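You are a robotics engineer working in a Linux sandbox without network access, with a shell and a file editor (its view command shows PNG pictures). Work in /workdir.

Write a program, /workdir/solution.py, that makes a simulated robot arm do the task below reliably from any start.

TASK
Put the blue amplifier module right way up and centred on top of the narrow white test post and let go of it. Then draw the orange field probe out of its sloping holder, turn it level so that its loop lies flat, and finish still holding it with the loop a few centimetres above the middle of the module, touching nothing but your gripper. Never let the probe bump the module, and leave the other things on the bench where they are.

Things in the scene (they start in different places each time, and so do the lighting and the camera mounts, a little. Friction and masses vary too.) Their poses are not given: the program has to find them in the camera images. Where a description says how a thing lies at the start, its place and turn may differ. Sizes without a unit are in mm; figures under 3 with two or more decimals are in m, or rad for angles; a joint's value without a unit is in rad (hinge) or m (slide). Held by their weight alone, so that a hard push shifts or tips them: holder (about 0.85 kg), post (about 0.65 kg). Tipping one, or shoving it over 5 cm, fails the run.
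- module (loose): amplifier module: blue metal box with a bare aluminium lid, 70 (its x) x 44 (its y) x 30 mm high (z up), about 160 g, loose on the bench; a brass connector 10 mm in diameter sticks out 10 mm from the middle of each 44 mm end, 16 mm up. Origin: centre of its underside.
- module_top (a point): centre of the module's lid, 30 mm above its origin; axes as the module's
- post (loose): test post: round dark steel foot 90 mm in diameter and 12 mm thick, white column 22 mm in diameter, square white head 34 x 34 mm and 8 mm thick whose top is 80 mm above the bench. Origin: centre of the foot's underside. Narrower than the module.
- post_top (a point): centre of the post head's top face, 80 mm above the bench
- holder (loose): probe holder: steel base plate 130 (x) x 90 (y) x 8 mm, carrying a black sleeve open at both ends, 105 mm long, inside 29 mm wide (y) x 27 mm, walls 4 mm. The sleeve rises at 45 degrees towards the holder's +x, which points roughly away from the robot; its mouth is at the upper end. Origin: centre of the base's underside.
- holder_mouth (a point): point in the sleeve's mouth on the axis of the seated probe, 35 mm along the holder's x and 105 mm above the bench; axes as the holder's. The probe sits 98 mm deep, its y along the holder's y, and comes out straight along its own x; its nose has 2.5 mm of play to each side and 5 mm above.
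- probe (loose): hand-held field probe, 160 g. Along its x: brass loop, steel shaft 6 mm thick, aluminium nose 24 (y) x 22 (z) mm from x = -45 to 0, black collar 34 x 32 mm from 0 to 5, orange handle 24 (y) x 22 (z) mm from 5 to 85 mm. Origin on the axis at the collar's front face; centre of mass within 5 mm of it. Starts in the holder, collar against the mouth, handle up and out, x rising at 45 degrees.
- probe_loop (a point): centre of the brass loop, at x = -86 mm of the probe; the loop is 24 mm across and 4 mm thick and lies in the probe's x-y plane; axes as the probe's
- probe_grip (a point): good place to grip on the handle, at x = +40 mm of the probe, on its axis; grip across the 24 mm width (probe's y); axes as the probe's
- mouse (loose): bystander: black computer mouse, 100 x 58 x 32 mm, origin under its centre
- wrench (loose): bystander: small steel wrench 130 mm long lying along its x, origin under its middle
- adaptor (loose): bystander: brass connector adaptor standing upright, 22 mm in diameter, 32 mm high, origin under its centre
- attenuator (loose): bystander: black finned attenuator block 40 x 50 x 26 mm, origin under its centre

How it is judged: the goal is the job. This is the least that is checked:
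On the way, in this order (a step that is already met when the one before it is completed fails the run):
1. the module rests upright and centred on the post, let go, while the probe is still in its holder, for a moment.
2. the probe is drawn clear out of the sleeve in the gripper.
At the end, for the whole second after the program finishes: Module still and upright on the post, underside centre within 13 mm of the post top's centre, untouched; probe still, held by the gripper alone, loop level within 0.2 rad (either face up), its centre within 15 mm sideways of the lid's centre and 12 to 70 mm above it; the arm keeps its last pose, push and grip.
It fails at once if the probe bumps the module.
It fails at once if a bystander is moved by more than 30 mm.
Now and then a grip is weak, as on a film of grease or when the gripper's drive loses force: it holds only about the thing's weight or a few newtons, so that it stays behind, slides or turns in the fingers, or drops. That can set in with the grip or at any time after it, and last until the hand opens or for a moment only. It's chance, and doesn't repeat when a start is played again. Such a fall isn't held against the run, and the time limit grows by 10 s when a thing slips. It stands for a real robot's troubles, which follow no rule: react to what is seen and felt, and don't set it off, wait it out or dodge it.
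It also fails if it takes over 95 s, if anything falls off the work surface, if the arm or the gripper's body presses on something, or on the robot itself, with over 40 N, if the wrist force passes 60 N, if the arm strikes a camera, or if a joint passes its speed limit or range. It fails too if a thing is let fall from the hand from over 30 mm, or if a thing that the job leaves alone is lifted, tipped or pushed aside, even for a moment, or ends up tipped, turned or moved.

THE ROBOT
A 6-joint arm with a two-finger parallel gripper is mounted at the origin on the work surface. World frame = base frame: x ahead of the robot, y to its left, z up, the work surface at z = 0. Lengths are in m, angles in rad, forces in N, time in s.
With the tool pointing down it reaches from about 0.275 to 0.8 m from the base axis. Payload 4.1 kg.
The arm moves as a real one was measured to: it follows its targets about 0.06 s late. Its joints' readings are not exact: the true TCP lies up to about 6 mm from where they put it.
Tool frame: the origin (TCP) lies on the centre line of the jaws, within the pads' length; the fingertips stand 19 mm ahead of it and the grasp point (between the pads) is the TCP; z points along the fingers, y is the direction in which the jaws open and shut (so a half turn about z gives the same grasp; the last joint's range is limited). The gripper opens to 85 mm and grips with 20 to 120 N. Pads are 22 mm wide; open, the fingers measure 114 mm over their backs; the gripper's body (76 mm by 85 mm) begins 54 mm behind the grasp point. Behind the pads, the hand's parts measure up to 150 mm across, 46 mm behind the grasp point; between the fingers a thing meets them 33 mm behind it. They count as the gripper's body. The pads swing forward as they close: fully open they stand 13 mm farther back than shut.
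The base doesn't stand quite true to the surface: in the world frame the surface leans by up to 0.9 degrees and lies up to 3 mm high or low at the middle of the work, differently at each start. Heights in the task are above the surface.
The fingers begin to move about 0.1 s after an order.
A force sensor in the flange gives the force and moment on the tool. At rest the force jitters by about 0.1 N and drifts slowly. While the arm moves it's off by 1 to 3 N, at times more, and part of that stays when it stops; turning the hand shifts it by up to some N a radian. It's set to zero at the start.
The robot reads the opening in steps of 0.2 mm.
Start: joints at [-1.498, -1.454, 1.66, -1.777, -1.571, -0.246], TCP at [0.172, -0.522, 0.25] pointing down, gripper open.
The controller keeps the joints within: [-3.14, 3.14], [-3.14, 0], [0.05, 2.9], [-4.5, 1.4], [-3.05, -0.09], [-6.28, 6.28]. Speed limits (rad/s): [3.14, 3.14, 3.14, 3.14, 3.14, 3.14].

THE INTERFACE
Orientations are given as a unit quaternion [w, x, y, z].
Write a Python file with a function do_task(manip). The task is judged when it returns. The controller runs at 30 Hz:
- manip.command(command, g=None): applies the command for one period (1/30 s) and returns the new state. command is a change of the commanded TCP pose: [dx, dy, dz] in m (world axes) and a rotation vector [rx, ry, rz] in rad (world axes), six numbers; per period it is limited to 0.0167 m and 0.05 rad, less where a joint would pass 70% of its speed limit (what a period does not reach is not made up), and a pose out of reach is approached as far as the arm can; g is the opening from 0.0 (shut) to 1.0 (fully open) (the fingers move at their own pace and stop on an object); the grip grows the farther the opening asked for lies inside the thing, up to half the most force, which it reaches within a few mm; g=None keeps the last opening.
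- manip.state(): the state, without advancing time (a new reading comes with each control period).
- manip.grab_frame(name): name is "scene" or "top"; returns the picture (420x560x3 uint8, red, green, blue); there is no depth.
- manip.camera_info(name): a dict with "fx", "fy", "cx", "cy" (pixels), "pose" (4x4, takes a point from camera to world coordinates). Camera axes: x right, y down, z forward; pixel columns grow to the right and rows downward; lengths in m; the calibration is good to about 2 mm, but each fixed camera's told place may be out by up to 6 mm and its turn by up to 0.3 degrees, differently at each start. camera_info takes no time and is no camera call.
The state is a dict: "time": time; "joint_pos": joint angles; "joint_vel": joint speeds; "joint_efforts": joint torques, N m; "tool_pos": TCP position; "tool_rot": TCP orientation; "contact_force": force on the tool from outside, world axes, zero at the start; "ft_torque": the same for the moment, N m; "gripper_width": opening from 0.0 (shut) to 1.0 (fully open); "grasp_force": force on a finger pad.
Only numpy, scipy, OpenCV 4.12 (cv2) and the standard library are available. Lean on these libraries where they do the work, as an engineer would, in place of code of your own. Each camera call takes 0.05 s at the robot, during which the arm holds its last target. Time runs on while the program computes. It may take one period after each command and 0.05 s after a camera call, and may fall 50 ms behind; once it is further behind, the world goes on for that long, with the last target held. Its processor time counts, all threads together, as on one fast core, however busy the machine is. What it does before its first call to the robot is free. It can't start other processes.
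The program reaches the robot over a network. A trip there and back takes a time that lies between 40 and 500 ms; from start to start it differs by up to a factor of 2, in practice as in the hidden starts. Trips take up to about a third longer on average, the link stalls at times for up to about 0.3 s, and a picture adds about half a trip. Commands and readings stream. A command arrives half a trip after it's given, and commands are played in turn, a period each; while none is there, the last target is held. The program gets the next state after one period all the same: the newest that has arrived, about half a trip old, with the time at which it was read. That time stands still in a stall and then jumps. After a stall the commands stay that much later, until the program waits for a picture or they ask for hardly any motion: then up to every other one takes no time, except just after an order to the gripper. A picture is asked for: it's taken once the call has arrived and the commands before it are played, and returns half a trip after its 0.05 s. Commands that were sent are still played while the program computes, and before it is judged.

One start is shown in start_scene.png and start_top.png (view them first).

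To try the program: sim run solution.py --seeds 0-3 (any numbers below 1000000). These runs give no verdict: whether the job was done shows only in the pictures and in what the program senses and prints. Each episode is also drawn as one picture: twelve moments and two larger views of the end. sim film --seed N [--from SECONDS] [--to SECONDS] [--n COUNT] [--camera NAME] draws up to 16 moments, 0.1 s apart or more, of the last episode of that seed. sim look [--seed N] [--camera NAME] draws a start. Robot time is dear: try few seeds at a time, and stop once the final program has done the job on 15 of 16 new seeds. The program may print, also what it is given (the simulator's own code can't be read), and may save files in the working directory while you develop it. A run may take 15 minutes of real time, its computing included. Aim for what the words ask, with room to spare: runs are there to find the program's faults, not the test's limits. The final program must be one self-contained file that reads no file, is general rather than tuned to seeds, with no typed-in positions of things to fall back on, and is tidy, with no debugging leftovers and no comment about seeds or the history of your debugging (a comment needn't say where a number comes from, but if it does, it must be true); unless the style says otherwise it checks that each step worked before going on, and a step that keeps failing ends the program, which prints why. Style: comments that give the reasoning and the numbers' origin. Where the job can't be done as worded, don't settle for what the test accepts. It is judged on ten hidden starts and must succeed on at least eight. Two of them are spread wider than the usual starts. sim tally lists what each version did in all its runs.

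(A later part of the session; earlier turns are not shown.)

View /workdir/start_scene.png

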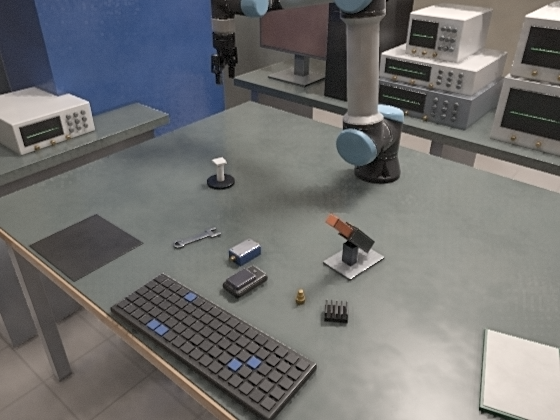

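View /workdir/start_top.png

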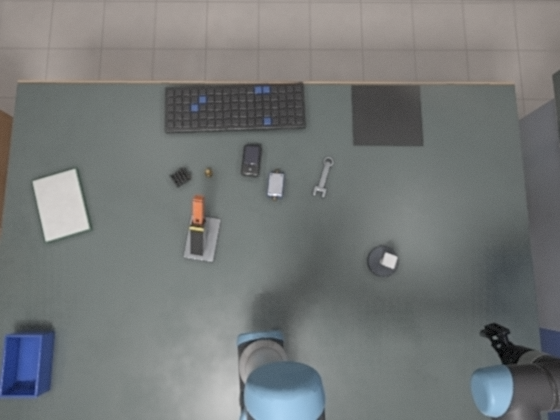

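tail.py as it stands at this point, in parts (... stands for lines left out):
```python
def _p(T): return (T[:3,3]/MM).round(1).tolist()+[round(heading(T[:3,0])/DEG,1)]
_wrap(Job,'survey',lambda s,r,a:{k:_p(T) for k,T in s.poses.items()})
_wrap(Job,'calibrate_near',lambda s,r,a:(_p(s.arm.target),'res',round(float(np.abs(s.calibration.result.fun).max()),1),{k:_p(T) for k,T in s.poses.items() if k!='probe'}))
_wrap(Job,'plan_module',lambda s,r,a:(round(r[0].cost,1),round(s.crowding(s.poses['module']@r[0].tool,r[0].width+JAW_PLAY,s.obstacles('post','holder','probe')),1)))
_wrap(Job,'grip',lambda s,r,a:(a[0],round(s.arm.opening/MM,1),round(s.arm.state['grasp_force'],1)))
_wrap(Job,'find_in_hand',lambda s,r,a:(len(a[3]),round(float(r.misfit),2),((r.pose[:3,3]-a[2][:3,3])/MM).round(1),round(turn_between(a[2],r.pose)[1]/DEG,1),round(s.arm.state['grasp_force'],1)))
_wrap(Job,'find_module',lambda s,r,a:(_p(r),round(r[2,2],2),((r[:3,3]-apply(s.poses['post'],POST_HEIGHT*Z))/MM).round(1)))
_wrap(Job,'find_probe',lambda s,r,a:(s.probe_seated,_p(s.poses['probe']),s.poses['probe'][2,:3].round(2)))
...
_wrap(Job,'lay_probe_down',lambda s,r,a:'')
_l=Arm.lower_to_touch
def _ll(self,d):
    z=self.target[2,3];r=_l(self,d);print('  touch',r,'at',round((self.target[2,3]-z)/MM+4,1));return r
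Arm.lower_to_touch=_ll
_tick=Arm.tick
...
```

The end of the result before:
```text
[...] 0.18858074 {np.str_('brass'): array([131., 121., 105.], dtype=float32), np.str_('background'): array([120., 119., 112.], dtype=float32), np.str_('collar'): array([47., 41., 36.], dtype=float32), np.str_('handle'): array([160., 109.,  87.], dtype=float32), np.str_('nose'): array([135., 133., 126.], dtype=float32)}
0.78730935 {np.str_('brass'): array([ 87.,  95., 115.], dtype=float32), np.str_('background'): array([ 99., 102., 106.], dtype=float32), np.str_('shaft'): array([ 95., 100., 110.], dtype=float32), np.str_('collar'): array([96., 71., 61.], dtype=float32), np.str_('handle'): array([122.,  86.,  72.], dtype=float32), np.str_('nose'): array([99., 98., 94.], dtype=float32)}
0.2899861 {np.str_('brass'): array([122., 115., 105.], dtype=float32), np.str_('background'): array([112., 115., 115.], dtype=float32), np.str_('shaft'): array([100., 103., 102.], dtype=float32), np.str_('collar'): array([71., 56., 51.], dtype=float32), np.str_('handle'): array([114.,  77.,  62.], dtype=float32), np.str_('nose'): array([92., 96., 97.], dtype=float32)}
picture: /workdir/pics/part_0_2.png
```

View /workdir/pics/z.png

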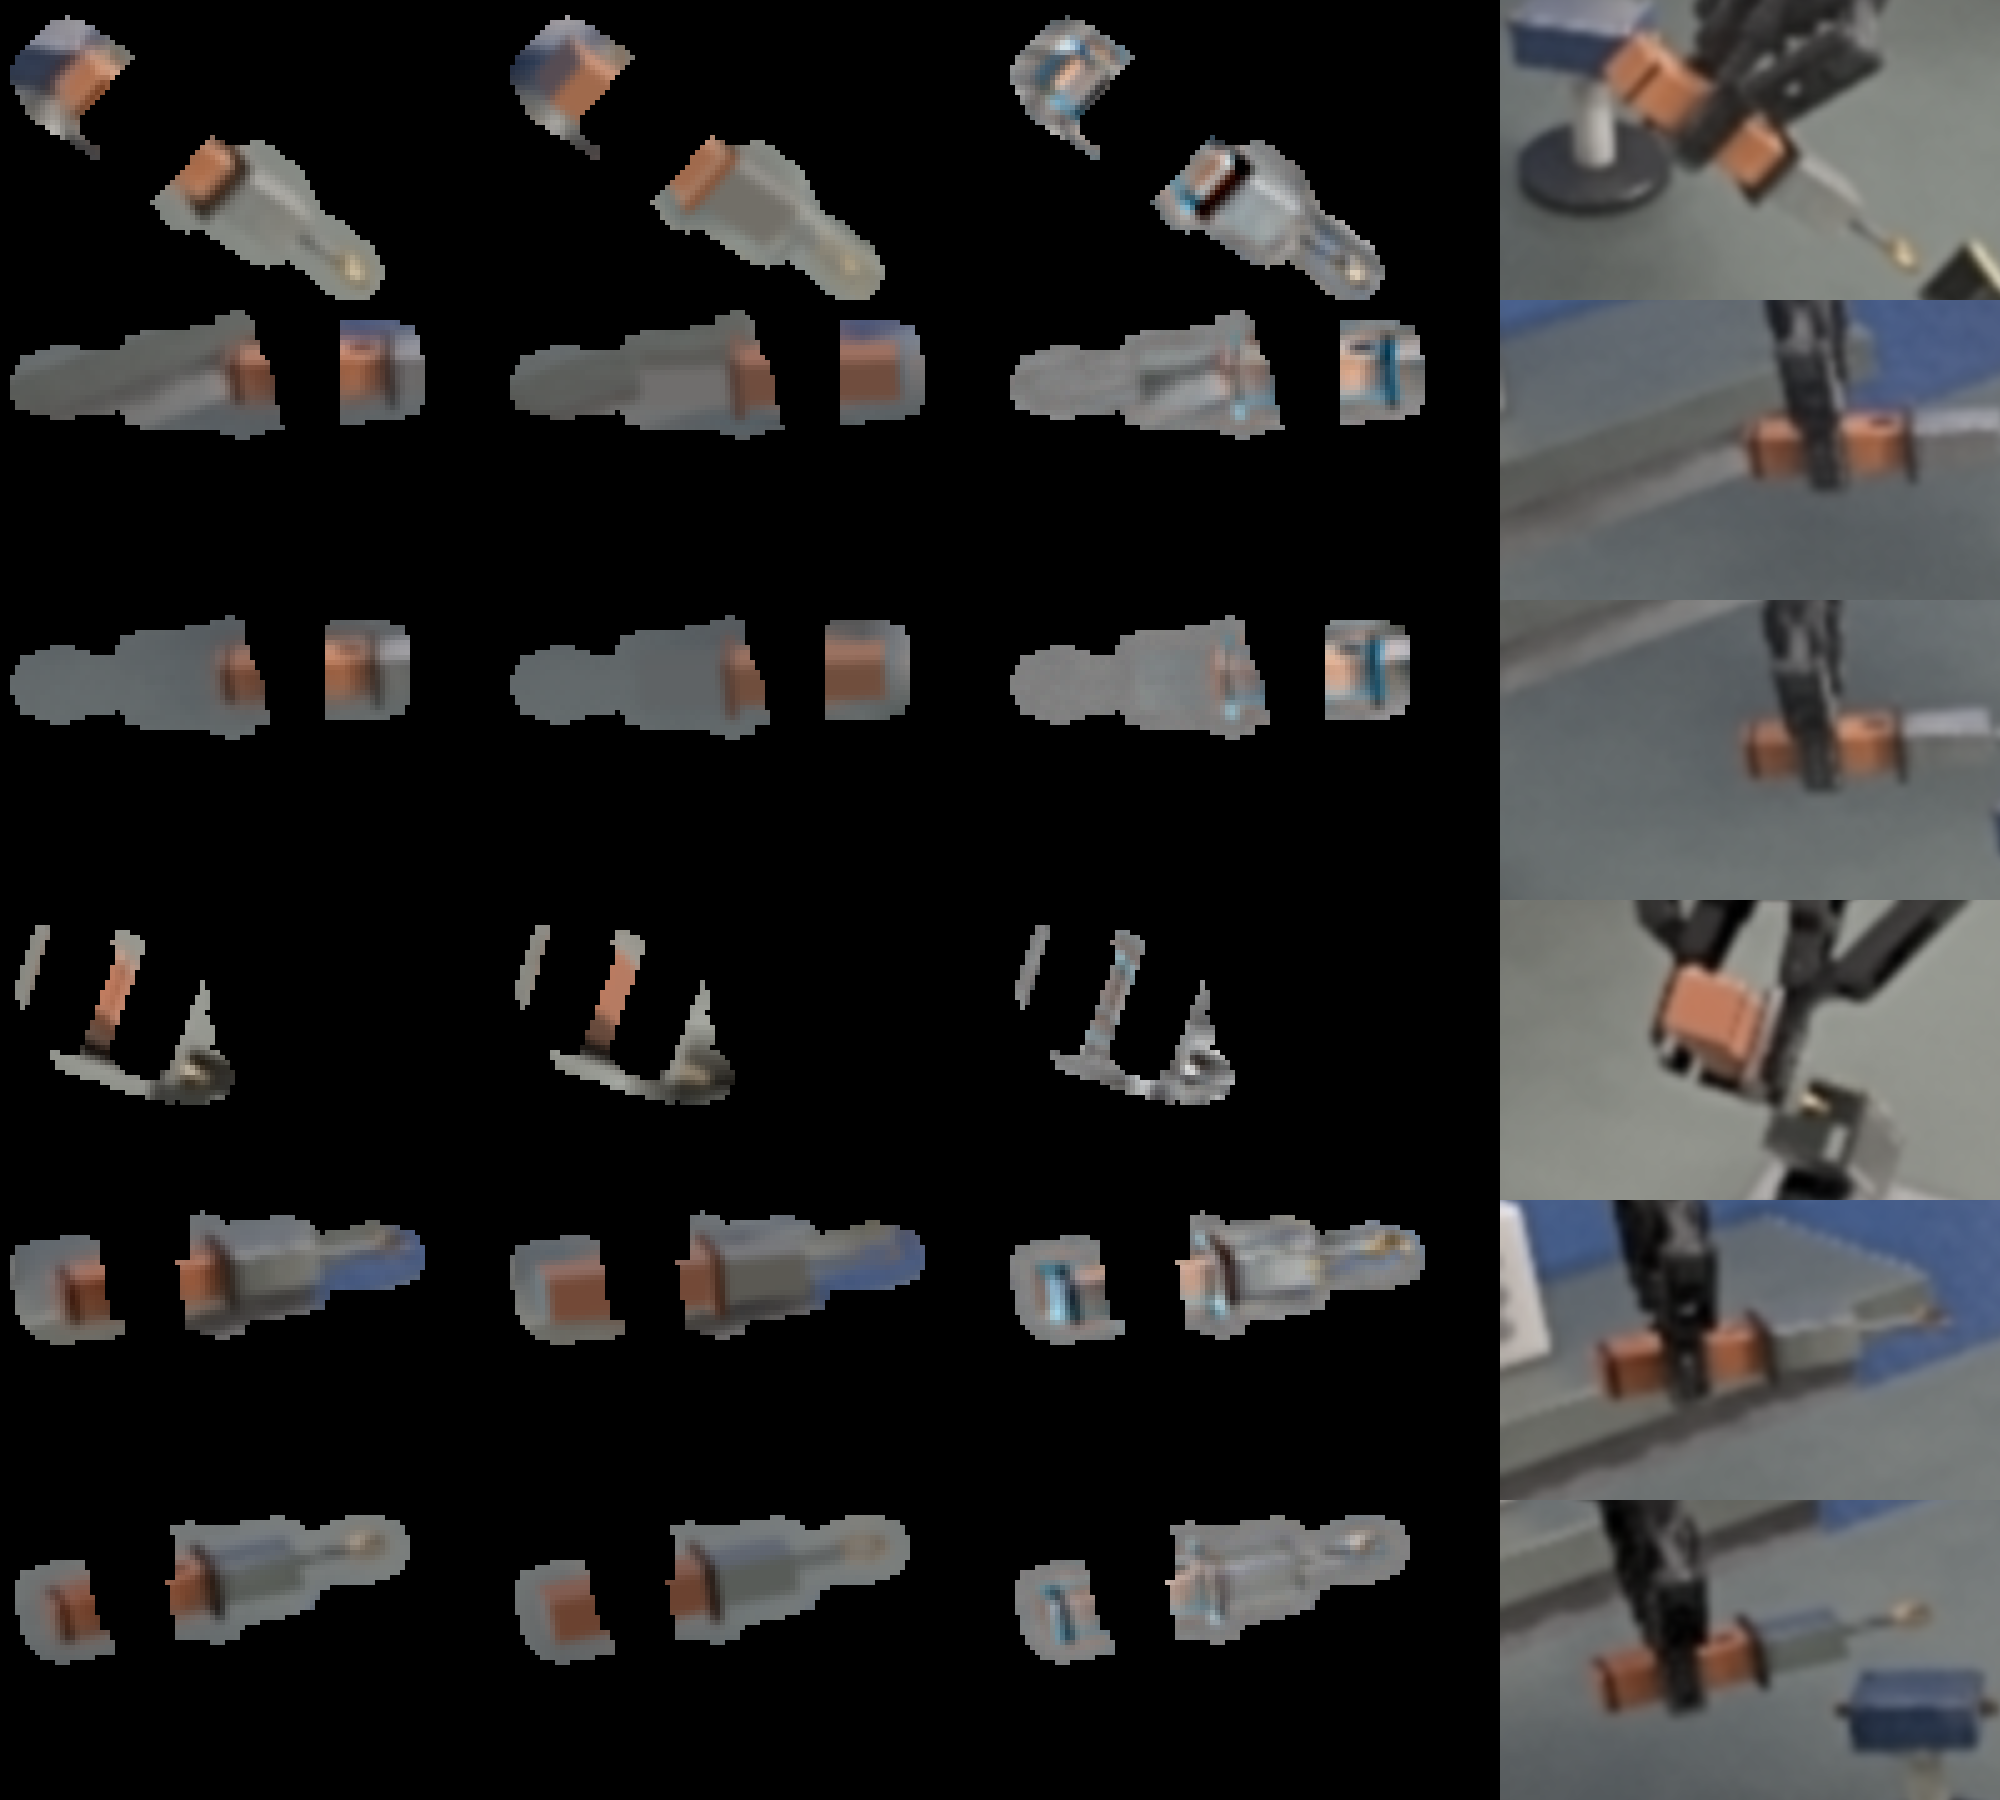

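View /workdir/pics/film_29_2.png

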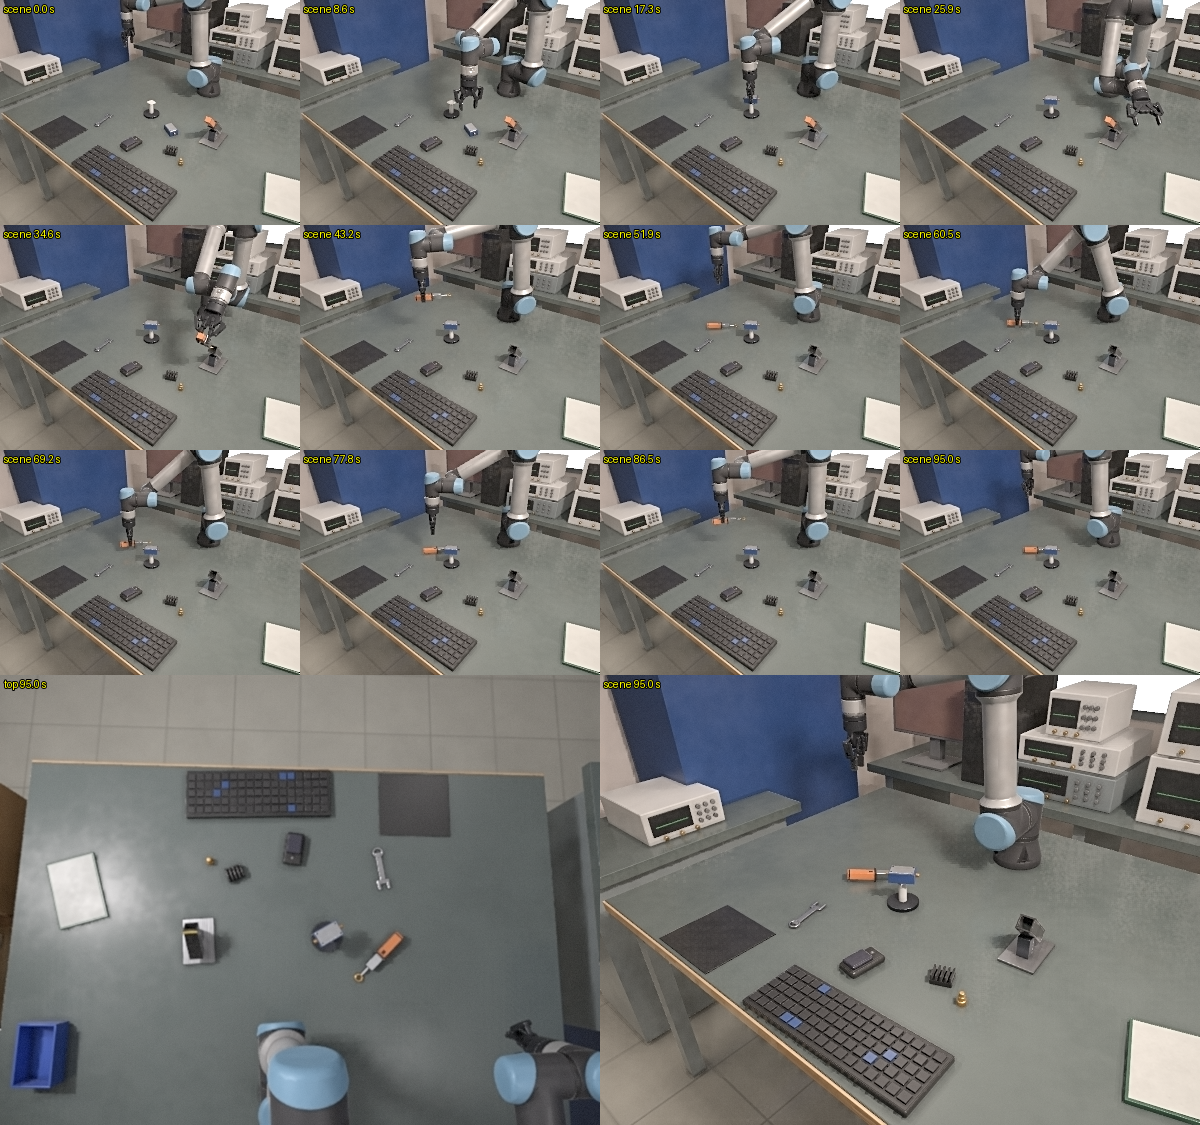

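```bash
cd /workdir; python3 - <<'E'
s=open('solution.py').read()
def rep(a,b):
    global s
    assert s.count(a)==1,(s.count(a),a); s=s.replace(a,b)
def between(a,b,new):
    global s
    i=s.index(a);j=s.index(b,i);s=s[:i]+new+s[j:]
between('def orange_spots','    blobs = [','''def is_orange(colours):
    """Told by hue from brass, which is yellower, and from pinkish browns."""
    red, green, blue = np.moveaxis(colours, -1, 0)
    return (red - green > 18) & (red > 1.17 * green) & (abs((green - blue) / np.maximum(red - green, 1) - 0.55) < 0.35)


def orange_spots(view):
    """Pixels (column, row) of each orange blob in a picture, largest first."""
    labels, _ = ndimage.label(cv2.morphologyEx(np.uint8(is_orange(view.image)), cv2.MORPH_CLOSE, np.ones((3, 3))))
''')
between('def is_orange(colour):','def edge_points','''class HandleCheck:
    """How badly a pose of the probe disagrees with the orange pixels round the hand (0: not at all).

    Orange outside the handle's outline counts against it, and so does other colour inside the
    outline where the robot cannot be in the way.
    """
    HALF = 60    # pixels: holds the handle wherever it has slid to

    def __init__(self, views, tcp, hidden):
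        self.windows = []
        for view in views:
            centre = np.round(view.camera.project(tcp))
            low = centre - self.HALF
            image = cv2.getRectSubPix(view.image, (2 * self.HALF + 1,) * 2, tuple(centre))
            orange = np.uint8(is_orange(image))
            covered = cv2.dilate(silhouette(view.camera, hidden, low, orange.shape), np.ones((3, 3)))
            plain = (1 - cv2.dilate(orange, np.ones((3, 3)))) & (1 - covered)
            self.windows.append((view.camera, low, cv2.erode(orange, np.ones((3, 3))), plain))
        self.total = sum(cv2.countNonZero(orange) for _, _, orange, _ in self.windows)

    def __call__(self, T):
        if self.total < 15:
            return 1.0
        wrong = 0
        for camera, low, orange, plain in self.windows:
            inside = silhouette(camera, placed(PROBE[:1], T), low, orange.shape)
            wrong += cv2.countNonZero(orange & (1 - inside)) + cv2.countNonZero(plain & inside)
        return wrong / self.total


''')
between('    def silhouette(self','    def sample','')
rep('def paints_of','''def silhouette(camera, parts, low, shape):
    """Mask of the parts in a window of `shape` (rows, columns) whose first pixel is `low`."""
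    mask = np.zeros(shape, np.uint8)
    for part in parts:
        cv2.fillConvexPoly(mask, cv2.convexHull(np.int32(np.round(camera.project(part.corners) - low))), 1)
    return mask


def paints_of''')
between('        mask = cv2.dilate(self.silhouette(wanted)','        self.rows, self.cols','''        shown, covered = (silhouette(camera, parts, self.low, self.size[::-1]) for parts in (wanted, hidden))
        mask = cv2.dilate(shown, cv2.getStructuringElement(cv2.MORPH_ELLIPSE, (2 * self.RIM + 1,) * 2))
        mask &= ~cv2.dilate(covered, np.ones((3, 3)))
''')
between('    image = top.image.copy()','    light = image.sum','''    image = top.image
    bench = np.float32(cv2.medianBlur(np.uint8(image), 101)) + 1
    free = cv2.dilate(silhouette(top.camera, known, (0, 0), image.shape[:2]), np.ones((7, 7))) == 0
''')
rep("light = image.sum(2) / bench.sum(2)","light = (image.sum(2) + 1) / bench.sum(2)")
between('    def lower_to_touch','    def set_jaws','''    def lower_to_touch(self, depth):
        """Creep down, by `depth` at most, until the load rests on something.

        Contact stiffens by about 15 N a mm and is reported a trip late, so the target never
        leads the reported height by more than 1.1 mm.
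        """
        before, floor = self.resting_force(), self.target[2, 3] - depth
        for _ in range(8 * RATE):
            height = self.state["tool_pos"][2]
            if self.force[2] - before[2] > 2:
                self.tick(shifted(self.target, (height - self.target[2, 3]) * Z))
                return
            if height < floor:
                return
            self.tick(shifted(self.target, -0.15 * MM * Z) if height - self.target[2, 3] < 0.95 * MM else None)

''')
between("# On the handle, a little nearer","PROBE_LOOP =","PROBE_GRIP = 40 * MM * X\n")
rep("(126 mm from grip to tip)","(138 mm from grip to tip)")
rep("PROBE_LOOP = -86 * MM * X\n","PROBE_LOOP, PROBE_TIP = -86 * MM * X, -98 * MM * X\n")
rep("(0, -20, 20), (0, 15, 30))","(0, -20, 20), (0, -10, 15, 30))")
rep("abs(tilt) / 8 + along / 6","abs(tilt) / 8 + abs(along) / 6")
rep("        self.probe_seated = True\n\n","""        self.probe_seated = True
        self.aim = np.zeros(3)      # allowance for a miss seen in an earlier placing
        self.grasp = None           # the latest grasp
        self.carrying = None        # name of the thing that is up in the air ...
        self.held = None            # ... and its pose in the tool frame

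""")
between('    def find_in_hand','    # ---- moving','''    def fit_in_hand(self, views, shape, T):
        """Refine a gripped thing's pose. The pads fix all but a slide in their plane and a turn about the jaw axis."""
        tool = self.arm.target
        hidden = robot_parts(tool, self.arm.opening)
        moves = [slide(2.5 * MM * tool[:3, 0]), slide(2.5 * MM * tool[:3, 2]), slide(0.5 * MM * tool[:3, 1]),
                 swing(0.04 * tool[:3, 1], tool[:3, 3])]
        points = edge_points(placed(shape, T))[::6]
        useful = [view for view in views if share_seen(view.camera, points, hidden) > 0.3]
        return refine(useful, shape, T, moves, hidden=hidden) if useful else Fit(T, 1, {})

    def see_held_module(self):
        """The module's pose in the tool frame, from the scene camera: from above the hand hides it."""
        views, tool = self.look(["scene"]), self.arm.target
        self.arm.expect_between_fingers(self.grasp.width, "module")
        fit = self.fit_in_hand(views, MODULE, tool @ self.held)
        if fit.misfit > 0.15:
            hidden = robot_parts(tool, self.arm.opening)
            guesses = [tool @ pose(z * MM * Z, turn(angle * DEG * Y)) @ self.held
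                       for z in (0, 8, 16) for angle in range(-45, 46, 15)]
            trials = [(*Patch(views[0], MODULE, T, hidden=hidden).search(T, 2), T) for T in guesses]
            fits = [self.fit_in_hand(views, MODULE, T) for *_, T in sorted(trials, key=lambda trial: trial[0])[:2]]
            fit = min([fit] + [other for other in fits if other.misfit < 0.7 * fit.misfit], key=lambda fit: fit.misfit)
        return np.linalg.inv(tool) @ fit.pose if fit.misfit < 0.35 else self.held

    def see_held_probe(self):
        """The probe's pose in the tool frame (None if the pictures fit no pose), and the pictures."""
        views, tool = self.look(), self.arm.target
        self.arm.expect_between_fingers(self.grasp.width, "probe")
        disagreement = HandleCheck(views, tool[:3, 3], robot_parts(tool, self.arm.opening))
        T = tool @ self.held
        if disagreement(T) > 0.08:
            turns = [tool @ pose(rotation=turn(angle * DEG * Y)) for angle in range(-98, 99, 7)]
            start = np.linalg.inv(self.grasp.tool)
            along, across = start[:3, 0], np.cross(start[:3, 0], Y)
            slides = [shifted(start, (a * along + b * across) * MM) for a in range(-42, 1, 7) for b in range(-18, 19, 6)]
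            other = min((spun @ slid for spun in turns for slid in slides), key=disagreement)
            if disagreement(other) < 0.6 * disagreement(T):
                T = other
        refined = self.fit_in_hand(views, PROBE, T).pose
        if disagreement(refined) < disagreement(T) + 0.04:
            T = refined
        return (np.linalg.inv(tool) @ T if disagreement(T) < 0.4 else None), views

''')
rep('''    def travel(self, goal, speed, carrying=None, load=np.zeros((0, 3))):
        """Go to `goal` by the lowest route that keeps the hand and `load` (points in the tool frame) clear."""
        obstacles = self.obstacles(*[name for name in self.poses if name != carrying])
        tree = cKDTree(obstacles)
''','''    def travel(self, goal):
        """Go to `goal` by the lowest route that keeps the hand and its load clear of everything."""
        obstacles = self.obstacles(*[name for name in self.poses if name != self.carrying])
        tree = cKDTree(obstacles)
        load = apply(self.held, edge_points(SHAPES[self.carrying])[::3]) if self.carrying else np.zeros((0, 3))
''')
rep("self.arm.move(stop, speed, arc)","self.arm.move(stop, LADEN if self.carrying else FAST, arc)")
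s=s.replace("self.travel(tool, FAST)","self.travel(tool)").replace("self.travel(self.home, FAST)","self.travel(self.home)").replace("self.travel(hover(tool), FAST)","self.travel(hover(tool))")
rep('''        shapes = {"module": MODULE, "post": POST, "holder": HOLDER, "probe": PROBE}
''','');rep("placed(shapes[name]","placed(SHAPES[name]")
rep('''placed(PROBE[:2], SEAT)
''','''placed(PROBE[:2], SEAT)
SHAPES = {"module": MODULE, "post": POST, "holder": HOLDER, "probe": PROBE}
''')
rep('''        """Let go, move out of the cameras' way and find everything anew."""
        arm = self.arm
        arm.set_jaws(min(max(arm.opening + JAW_PLAY, 40 * MM), FULL_OPENING))
''','''        """Put down what is held, move out of the cameras' way and find everything anew."""
        arm = self.arm
        if self.carrying and arm.opening > 10 * MM:
            (self.lay_probe_down if self.carrying == "probe" else self.put_module_back)()
        self.release()
''')
between('    def grip(self','    def free_place','''    def grip(self, name, grasp):
        tool = self.poses[name] @ grasp.tool
        self.grasp, self.held = grasp, np.linalg.inv(grasp.tool)
        self.arm.tick(opening=grasp.opening)
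        self.travel(hover(tool))
        self.arm.move_guarded(tool, CAREFUL)
        self.arm.set_jaws(0)
        self.disturbed(name)
        self.arm.expect_between_fingers(grasp.width, name)

    def lift(self, name):
        self.carrying = name
        self.arm.move(hover(self.arm.target), LADEN / 2)
        self.arm.settle()
        self.arm.expect_between_fingers(self.grasp.width, name)

    def release(self):
        self.arm.set_jaws(self.grasp.opening)
        self.carrying = None

''')
rep("def free_place(self, carrying):","def free_place(self, mover):");rep("if name != carrying])[:, :2]","if name != mover])[:, :2]")
rep('''Grasp = namedtuple("Grasp", "tool width cost")   # tool pose in the thing's frame, width between the pads
''','''
class Grasp(namedtuple("Grasp", "tool width cost")):
    """The tool's pose in the thing's frame, the width between the pads, and how much it is disliked."""

    @property
    def opening(self):
        return min(self.width + JAW_PLAY, FULL_OPENING)
''')
between("        def opening(grasp):","        def pick_cost","")
s=s.replace("opening(grasp)","grasp.opening").replace("grasp.width + JAW_PLAY, obstacles","grasp.opening, obstacles")
between("    def place_module","        self.poses[\"module\"] = goal",'''    def set_module_down(self, tool):
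        """`tool` is where the module should touch down; the last 5 mm are done by feel."""
        self.arm.move(shifted(tool, 25 * MM * Z), CAREFUL)
        self.arm.move(shifted(tool, 5 * MM * Z), CAREFUL / 2)
        self.arm.lower_to_touch(11 * MM)

    def put_module_back(self):
        """Return the module to where it was picked up, however it now sits in the fingers."""
        tool = self.poses["module"] @ self.grasp.tool
        was, now = (apply(T, MODULE[0].corners)[:, 2].min() for T in (self.poses["module"], tool @ self.held))
        self.travel(hover(tool))
        self.set_module_down(shifted(tool, (was - now) * Z))

    def place_module(self):
        arm = self.arm
        grasp, goal = self.plan_module()
        aim = shifted(goal, self.aim)
        self.grip("module", grasp)
        self.lift("module")
        self.travel(shifted(aim @ grasp.tool, 40 * MM * Z))
        seen = self.see_held_module()
        shift, angle = difference(seen, self.held, MODULE_CENTRE)
        if shift > 4 * MM or angle > 5 * DEG:    # beyond what one picture may be off
            print(f"the module sits {shift / MM:.0f} mm and {angle / DEG:.0f} degrees off in the fingers; allowing for it")
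            self.held = seen
        self.set_module_down(aim @ np.linalg.inv(self.held))
        arm.expect_between_fingers(grasp.width, "module")
        self.release()
''')
rep('''            raise Setback("the module is not centred''','''            # Along the jaw axis a miss is the arm's own error, and would come again.
            jaws = (goal @ grasp.tool)[:3, 1]
            miss = (self.poses["module"] - goal)[:3, 3]
            if np.linalg.norm(miss) < 15 * MM:
                self.aim = self.aim - (miss @ jaws) * jaws
            raise Setback("the module is not centred''')
between("    def find_held_probe","    def take_probe","")
rep('''"""Grip the probe and get it clear of the sleeve or the bench. Returns its pose in the hand, and the grip's width."""''','''"""Grip the probe and get it clear of the sleeve, or of the bench if it has come to lie there."""''')
between('        held = self.grip("probe", grasp)','    def plan_probe','''        self.grip("probe", grasp)
        self.disturbed("holder")
        if not self.probe_seated:
            self.lift("probe")
            return
        # The nose lies on the sleeve's floor with 5 mm free above: draw it along the middle of that
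        # gap, until the loop (98 mm deep) is 25 mm out.
        axis, up = probe[:3, 0], probe[:3, 2]
        arm.move(shifted(arm.target, 2 * MM * up + 3 * MM * axis), CAREFUL)
        arm.move_guarded(shifted(arm.target, 120 * MM * axis), CAREFUL)
        self.carrying = "probe"
        seen, _ = self.see_held_probe()
        if seen is not None and self.holds_still(seen):
            return
        # It has slipped, so the loop may still be inside. The handle allows 55 mm of sliding at most.
        arm.move(shifted(arm.target, 45 * MM * axis), CAREFUL)
        if seen is not None:
            self.note_slip(seen)

''')
rep("def plan_probe(self, held):","def plan_probe(self):")
rep("        start = self.arm.target\n        plans","        start, held = self.arm.target, self.held\n        plans")
between('        return min(plans, key=lambda plan: plan[0], default','def do_task','''        if not plans:
            raise Setback("the probe cannot be held level as it sits in the fingers")
        return min(plans, key=lambda plan: plan[0])[1]

    def holds_still(self, seen):
        shift, angle = difference(seen, self.held, PROBE_GRIP)
        return shift < 6 * MM and angle < 5 * DEG

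    def note_slip(self, seen):
        """Adopt the probe's new pose in the fingers, unless it is too far gone to make up by leaning the hand."""
        shift, angle = difference(seen, np.linalg.inv(self.grasp.tool), PROBE_GRIP)
        self.held = seen
        news = f"the probe has slipped by {shift / MM:.0f} mm and {angle / DEG:.0f} degrees"
        if angle > 40 * DEG or shift > 30 * MM:
            raise Setback(news)
        print(f"{news}; allowing for it")

    def present_probe(self):
        arm = self.arm
        self.take_probe()
        for _ in range(3):
            goal = self.plan_probe()
            self.travel(shifted(goal @ np.linalg.inv(self.held), SWING_ROOM * Z))
            seen, _ = self.see_held_probe()
            if seen is not None and self.holds_still(seen):
                # The planned grip and the picture are about equally good, so split the difference.
                self.held = line(self.held, seen)(0.5)
                arm.move(goal @ np.linalg.inv(self.held), LADEN / 2)
                seen, views = self.see_held_probe()
                if seen is not None and self.confirm(views, arm.target @ seen):
                    return
                arm.move(shifted(arm.target, SWING_ROOM * Z), LADEN / 2)
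            if seen is None:
                raise Setback("the probe is not to be seen in the fingers")
            self.note_slip(seen)
        raise Setback("the probe keeps slipping")

    def confirm(self, views, probe):
        """True if the loop is within half of each tolerance, with the module still on the post."""
        module = self.poses["module"]
        hidden = robot_parts(self.arm.target, self.arm.opening) + placed(PROBE, probe)
        patch = Patch(views[1]._replace(backdrop=None), MODULE, module, self.parts("post"), hidden=hidden)
        misfit, shift = patch.search(module, 4)
        if misfit > 0.6 or abs(shift).max() > 2:
            raise Setback("the module has moved")
        x, y, z = apply(probe, PROBE_LOOP) - apply(module, MODULE_SIZE[2] * Z)
        lean = np.arccos(min(abs(probe[2, 2]), 1))
        if np.hypot(x, y) > 7.5 * MM or abs(z - LOOP_HEIGHT) > 14 * MM or lean > 0.1:
            return False
        print(f"done: module {np.hypot(*self.module_offset()[:2]) / MM:.1f} mm off the post's centre; loop "
              f"{np.hypot(x, y) / MM:.1f} mm off the lid's centre, {z / MM:.0f} mm above it, {lean:.2f} rad off level")
        return True

    def lay_probe_down(self):
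        """Lay the probe, which may hang in the fingers, on a free piece of bench, to be gripped afresh."""
        arm = self.arm
        place = self.free_place("probe")[:3, 3]
        height = 0.27    # a hanging probe clears the holder and the module
        arm.move(shifted(arm.target, max(height - arm.target[2, 3], 0) * Z), LADEN)
        # Hand upright, with the probe side-on to the scene camera.
        jaws = unit((self.cameras["scene"].position - place) * (1, 1, 0))
        self.travel(min((tool_pose(place + height * Z, side * jaws, -Z) for side in (1, -1)), key=self.turning))
        arm.move(shifted(arm.target, -0.07 * Z), LADEN)
        try:
            seen, _ = self.see_held_probe()
        except Setback:    # it has dropped on the way
            return
        tool = arm.target
        reach = tool[:3, :3] @ apply(self.held if seen is None else seen, PROBE_TIP)
        back = tool[:3, 0] * np.sign(self.grasp.tool[0, 0])    # from the loop's side to the handle's
        length, lowest = np.linalg.norm(reach), 26 * MM        # the fingertips end 7 mm above the bench
        # Once the loop touches, the hand goes down a circle about it, drawing back a little
        # extra so that the probe trails, and the bench turns it level in the fingers.
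        first = np.arcsin(min(max(8 * MM - reach[2], lowest) / length, 1))
        before = arm.resting_force()
        for angle in np.unique(np.linspace(first, np.arcsin(lowest / length), 4))[::-1]:
            point = place + length * (np.sin(angle) * Z + (1.15 * np.cos(angle) - 0.8) * back)
            if not arm.move(pose(point, tool[:3, :3]), CAREFUL, stop=lambda: np.linalg.norm(arm.force - before) > 15):
                arm.move(shifted(arm.measured(), 2 * MM * Z), CAREFUL)
                break
        arm.settle()


''')
open('solution.py','w').write(s)

t=open('tail.py').read()
t=t.replace("s.crowding(s.poses['module']@r[0].tool,r[0].width+JAW_PLAY","s.crowding(s.poses['module']@r[0].tool,r[0].opening")
i=t.index("_wrap(Job,'find_in_hand'");j=t.index("\n",i)
t=t[:i]+"""_wrap(Job,'fit_in_hand',lambda s,r,a:round(float(r.misfit),2))
def _d(s,T): return None if T is None else (((T[:3,3]-s.held[:3,3])/MM).round(1),round(turn_between(s.held,T)[1]/DEG,1),round(s.arm.state['grasp_force'],1))
_wrap(Job,'see_held_module',lambda s,r,a:_d(s,r))
_wrap(Job,'see_held_probe',lambda s,r,a:(_d(s,r[0]),[round(HandleCheck(r[1],s.arm.target[:3,3],robot_parts(s.arm.target,s.arm.opening))(s.arm.target@h),2) for h in (s.held,r[0]) if h is not None]))"""+t[j:]
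t=t.replace("+4,1));return r","+5,1));return r")
i=t.index("def do_task")
t=t[:i].replace("return v\nJob.look","_save(self);return v\nJob.look")+'''def _save(job):
    pickle.dump(dict(log=_LOG,shots=_SH,poses=job.poses,info={k:job.manip.camera_info(k) for k in job.cameras},cams={k:(c.position,c.rotation) for k,c in job.cameras.items()},clutter=getattr(job,'clutter',None),plane=(job.calibration.plane,job.calibration.middle)),open('/workdir/d3/r%d.pkl'%os.getpid(),'wb'))
def do_task(manip):
    np.set_printoptions(legacy='1.25');print(os.getpid())
    job=Job(manip)
    try:
        job.run()
        v=job.look(); f=job.locate(v,HOLDER,[job.poses['holder']],HOLDER_MARK)
        print('  holder moved',((f.pose[:3,3]-job.poses['holder'][:3,3])/MM).round(1),round(turn_between(job.poses['holder'],f.pose)[2]/DEG,1))
    except (Failure,Setback) as why: print('stopped:',why)
'''
open('tail.py','w').write(t)
E
OMP_NUM_THREADS=1 python3 t7.py | cut -c1-60 | tail -24 | awk '{print $1,$2,$3,$4,$5}' | tr '\n' ';'; cat solution.py tail.py > dev.py; sim run dev.py --seeds 2-5
```

```text
c00 [2, 2, 2] 0.9;c01 [2, 2, 2] 1.4;c02 [2, 2, 2] 0.6;c03 [2, 2, 2] 1.7;c04 [2, 2, 2] 0.9;c05 [2, 2, 2] 1.8;c06 [2, 2, 2] 0.3;c07 [2, 2, 2] 0.6;c08 [2, 2, 2] 1.7;c09 [2, 2, 2] 0.3;c10 [2, 2, 2] 1.1;c11 [2, 2, 2] 0.4;c12 [2, 2, 2] 0.9;c13 [2, 2, 2] 0.5;c14 [2, 2, 2] 0.8;c15 [2, 2, 2] 1.2;c16 [2, 2, 2] 1.1;c17 [2, 2, 2] 1.2;c18 [2, 2, 2] 0.9;c19 [2, 2, 2] 0.8;c20 [2, 2, 2] 1.1;c21 [2, 2, 2] 0.7;c22 [2, 2, 2] 0.7;c23 [2, 2, 2] 0.7;seed 2: ran (45.83 s, 5.38 s of it while the program computed)
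  peaks (forces smoothed over 0.04 s; joint_speed as a share of its limit): {'wrist_N': 9.03, 'joint_speed': 0.56}
  printed:
    11791
      [1.0] survey cpu3.9 {'holder': [412.4, 261.5, 2.5, 5.0], 'post': [430.0, -108.8, -2.2, 77.5], 'probe': [447.1, 263.2, 107.6, 4.3], 'module': [492.5, 72.5, 0.3, 62.7]}
      [6.0] calibrate_near cpu1.1 ([561.3, -158.1, 160.0, -15.7], 'res', 1.4, {'holder': [413.0, 262.1, 3.3, 5.0], 'post': [430.6, -107.7, -1.1, 77.5], 'module': [493.1, 73.4, 1.2, 62.7]})
      [6.0] plan_module cpu0.4 (0.0, 0)
      [12.3] grip cpu0.2 ('module', 42.5, 63.4)
      [15.9] fit_in_hand cpu0.1 0.2
      [15.9] fit_in_hand cpu0.1 0.2
      [15.9] fit_in_hand cpu0.1 0.21
      [15.9] see_held_module cpu0.4 (array([-7.1, -0. ,  2. ]), -2.9, 62.7)
    the module sits 7 mm and 3 degrees off in the fingers; allowing for it
      touch None at -0.5
      [25.6] calibrate_near cpu1.8 ([425.8, 336.1, 240.0, 38.3], 'res', 1.3, {'holder': [410.6, 263.2, 2.6, 5.0], 'post': [429.3, -107.5, -1.6, 77.5], 'module': [430.5, -108.7, 78.9, 122.5]})
      [25.6] find_module cpu0.4 ([429.3, -104.9, 77.7, 121.1], 1.0, array([ 0.1,  3.5, -0.7]))
      [29.8] grip cpu0.1 ('probe', 23.0, 61.8)
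      [34.1] fit_in_hand cpu0.3 0.28
      [34.1] see_held_probe cpu0.6 ((array([-4.3,  0.4,  1.6]), -0.5, 63.2), [0.0, 0.01])
      [34.1] plan_probe cpu0.2 [495.0, -161.0, 147.7, -40.0]
      [38.4] fit_in_hand cpu0.3 0.61
      [38.4] see_held_probe cpu0.7 ((array([-4.5,  1.2,  4.7]), 0.7, 63.2), [0.13, 0.01])
    the probe has slipped by 6 mm and 1 degrees; allowing for it
      [38.4] plan_probe cpu0.2 [495.0, -161.0, 147.7, -40.0]
      [40.4] fit_in_hand cpu0.2 0.54
      [40.4] see_held_probe cpu0.4 ((array([-0.3,  0.5,  0.5]), -0.3, 63.2), [0.0, 0.0])
      [42.7] fit_in_hand cpu0.2 0.63
      [42.7] see_held_probe cpu0.5 ((array([-0.7,  0.2,  1.2]), -0.0, 63.2), [0.0, 0.01])
    done: module 3.5 mm off the post's centre; loop 0.7 mm off the lid's centre, 39 mm above it, 0.00 rad off level
      holder moved [-0.3  0.  -1.4] 0.1
seed 3: ran (44.68 s, 5.06 s of it while the program computed)
  peaks (forces smoothed over 0.04 s; joint_speed as a share of its limit): {'wrist_N': 9.62, 'joint_speed': 0.55}
  printed:
    11792
      [1.0] survey cpu3.4 {'holder': [451.5, 237.5, 0.7, 3.2], 'post': [559.9, -189.5, -0.5, -6.4], 'probe': [485.9, 239.0, 105.9, 2.9], 'module': [437.8, 47.4, -0.2, 103.0]}
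      [6.8] calibrate_near cpu1.3 ([498.9, -71.0, 160.0, -8.1], 'res', 1.0, {'holder': [452.5, 241.2, -0.7, 3.2], 'post': [560.6, -185.7, -2.2, -6.4], 'module': [438.6, 51.2, -1.7, 103.0]})
      [6.8] plan_module cpu0.4 (0.0, 0)
      [13.2] grip cpu0.2 ('module', 42.5, 63.3)
      [17.0] fit_in_hand cpu0.0 0.32
      [17.0] fit_in_hand cpu0.0 0.32
      [17.0] fit_in_hand cpu0.1 0.31
      [17.0] see_held_module cpu0.3 (array([-0.,  0., -0.]), 0.0, 62.5)
      touch None at 2.1
      [25.8] calibrate_near cpu1.9 ([464.9, 384.0, 160.0, -140.4], 'res', 1.1, {'holder': [451.5, 242.9, -0.1, 3.2], 'post': [560.3, -185.0, -2.4, -6.4], 'module': [560.1, -186.1, 77.8, 128.6]})
      [25.8] find_module cpu0.5 ([561.2, -184.8, 79.0, 127.5], 1.0, array([1.4, 0.7, 1.4]))
      [30.8] grip cpu0.2 ('probe', 23.0, 61.8)
      [34.8] fit_in_hand cpu0.3 0.24
      [34.8] see_held_probe cpu0.5 ((array([ 1.7, -0.8,  0.3]), -0.1, 61.3), [0.01, 0.02])
      [34.8] plan_probe cpu0.2 [626.7, -240.6, 149.0, -40.0]
      [39.2] fit_in_hand cpu0.3 0.26
      [39.2] see_held_probe cpu0.5 ((array([2.7, 1.1, 0.4]), -1.4, 61.3), [0.04, 0.0])
      [41.6] fit_in_hand cpu0.3 0.3
      [41.6] see_held_probe cpu0.4 ((array([ 1.3, -0.3,  1.8]), -1.4, 61.3), [0.0, 0.0])
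    done: module 1.6 mm off the post's centre; loop 1.4 mm off the lid's centre, 36 mm above it, 0.03 rad off level
      holder moved [-0.5  0.5 -1.8] -0.3
seed 4: ran (44.81 s, 5.04 s of it while the program computed)
  peaks (forces smoothed over 0.04 s; joint_speed as a share of its limit): {'wrist_N': 17.73, 'joint_speed': 0.46}
  printed:
    11793
      [1.2] survey cpu3.1 {'holder': [555.1, 161.4, 0.2, -17.1], 'post': [394.2, -136.8, 0.4, 5.5], 'probe': [588.9, 151.0, 105.0, -17.1], 'module': [430.7, 30.1, 0.4, 92.1]}
      [6.6] calibrate_near cpu0.6 ([512.4, -53.3, 240.0, -5.9], 'res', 1.1, {'holder': [562.1, 164.5, 1.9, -17.1], 'post': [401.2, -133.5, 1.3, 5.5], 'module': [437.9, 33.1, 1.8, 92.1]})
      [6.6] plan_module cpu0.4 (0.0, 0)
      [12.8] grip cpu0.2 ('module', 42.7, 61.6)
      [16.3] fit_in_hand cpu0.1 0.04
      [16.3] see_held_module cpu0.2 (array([1.6, 0.3, 0.8]), 0.3, 61.0)
      touch None at 1.8
      [23.8] calibrate_near cpu1.5 ([572.8, 5.5, 240.0, 0.5], 'res', 1.1, {'holder': [562.1, 165.1, 2.0, -17.1], 'post': [401.2, -133.0, 1.3, 5.5], 'module': [401.4, -133.8, 81.3, 110.5]})
      [23.8] find_module cpu0.4 ([402.7, -134.8, 82.7, 110.5], 1.0, array([ 1.3, -1.5,  1.4]))
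      [28.3] grip cpu0.1 ('probe', 23.0, 61.4)
      [32.7] fit_in_hand cpu0.2 0.76
      [32.7] see_held_probe cpu0.3 ((array([-0.,  0.,  0.]), -0.0, 64.8), [0.07, 0.07])
      [32.7] plan_probe cpu0.2 [468.7, -190.3, 152.7, -40.0]
      [36.6] fit_in_hand cpu0.4 0.5
      [36.6] see_held_probe cpu0.9 ((array([-6.6,  0. ,  5.7]), 7.0, 64.9), [0.35, 0.19])
    the probe has slipped by 7 mm and 7 degrees; allowing for it
      [36.6] plan_probe cpu0.2 [468.7, -190.3, 152.7, -40.0]
      [38.8] fit_in_hand cpu0.4 0.28
      [38.8] see_held_probe cpu0.7 ((array([ 5.8, -1.3,  2. ]), 1.6, 64.9), [0.14, 0.17])
      [41.6] fit_in_hand cpu0.3 0.18
      [41.6] see_held_probe cpu0.3 ((array([0., 0., 0.]), -0.0, 64.9), [0.07, 0.07])
    done: module 2.0 mm off the post's centre; loop 0.2 mm off the lid's centre, 40 mm above it, 0.00 rad off level
      holder moved [-1.  -0.5 -0.9] 0.6
seed 5: ran (60.09 s, 6.22 s of it while the program computed)
  peaks (forces smoothed over 0.04 s; joint_speed as a share of its limit): {'wrist_N': 13.73, 'joint_speed': 0.52}
  printed:
    11795
      [1.2] survey cpu3.6 {'holder': [461.1, 224.3, 4.7, -25.7], 'post': [373.1, -232.7, -2.2, 73.5], 'probe': [493.3, 207.5, 109.3, -26.3], 'module': [553.0, -14.1, 0.3, 133.4]}
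      [6.3] calibrate_near cpu1.2 ([513.1, -193.4, 240.0, -20.7], 'res', 1.9, {'holder': [462.2, 226.6, 4.7, -25.7], 'post': [373.8, -230.2, -2.6, 73.5], 'module': [553.8, -11.7, 0.2, 133.4]})
      [6.3] plan_module cpu0.4 (0.0, 0)
      [12.1] grip cpu0.1 ('module', 42.5, 63.3)
      [16.0] fit_in_hand cpu0.1 0.29
      [16.0] fit_in_hand cpu0.1 0.27
      [16.0] fit_in_hand cpu0.1 0.29
      [16.0] see_held_module cpu0.4 (array([-0.2,  0.2,  1.7]), 4.0, 62.7)
      touch None at 3.9
      [23.6] calibrate_near cpu2.0 ([469.9, 337.0, 160.0, 35.6], 'res', 1.9, {'holder': [459.1, 227.8, 3.7, -25.7], 'post': [372.3, -230.5, -3.3, 73.5], 'module': [374.3, -231.5, 77.4, 133.5]})
      [23.6] find_module cpu0.5 ([372.3, -229.6, 76.0, 132.8], 1.0, array([-0.5,  2.1, -0.7]))
      [28.5] grip cpu0.1 ('probe', 23.0, 61.9)
    33 s: the probe is not between the fingers
      [37.6] find_probe cpu0.8 (True, [492.1, 210.5, 108.7, -25.4], array([0.7 , 0.01, 0.72]))
      [37.6] find_module cpu0.3 ([372.4, -229.5, 76.6, 133.5], 1.0, array([-0.4,  2.2, -0.1]))
      [44.6] grip cpu0.3 ('probe', 23.0, 61.7)
      [48.6] fit_in_hand cpu0.2 0.42
      [48.6] see_held_probe cpu0.3 ((array([-2.8,  0.1,  0.8]), -0.4, 61.3), [0.04, 0.02])
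      [48.6] plan_probe cpu0.2 [438.7, -286.0, 146.6, -40.0]
      [52.8] fit_in_hand cpu0.3 0.39
      [52.8] see_held_probe cpu0.6 ((array([-7.,  0.,  0.]), 0.0, 61.3), [0.48, 0.2])
    the probe has slipped by 7 mm and 0 degrees; allowing for it
      [52.8] plan_probe cpu0.2 [438.7, -286.0, 146.6, -40.0]
      [54.8] fit_in_hand cpu0.3 0.41
      [54.8] see_held_probe cpu0.6 ((array([ 4. , -1.2,  0.9]), 0.3, 61.3), [0.24, 0.27])
      [57.3] fit_in_hand cpu0.2 0.46
      [57.3] see_held_probe cpu0.3 ((array([ 1.5, -0.1,  1. ]), 0.2, 61.3), [0.07, 0.03])
    done: module 2.3 mm off the post's centre; loop 2.1 mm off the lid's centre, 39 mm above it, 0.00 rad off level
      holder moved [-1.   0.1 -1. ] -0.6
seed 2 drawn, picture: /workdir/pics/film_33_2.png
seed 3 drawn, picture: /workdir/pics/film_33_3.png
seed 4 drawn, picture: /workdir/pics/film_33_4.png
seed 5 drawn, picture: /workdir/pics/film_33_5.png
4 run
```

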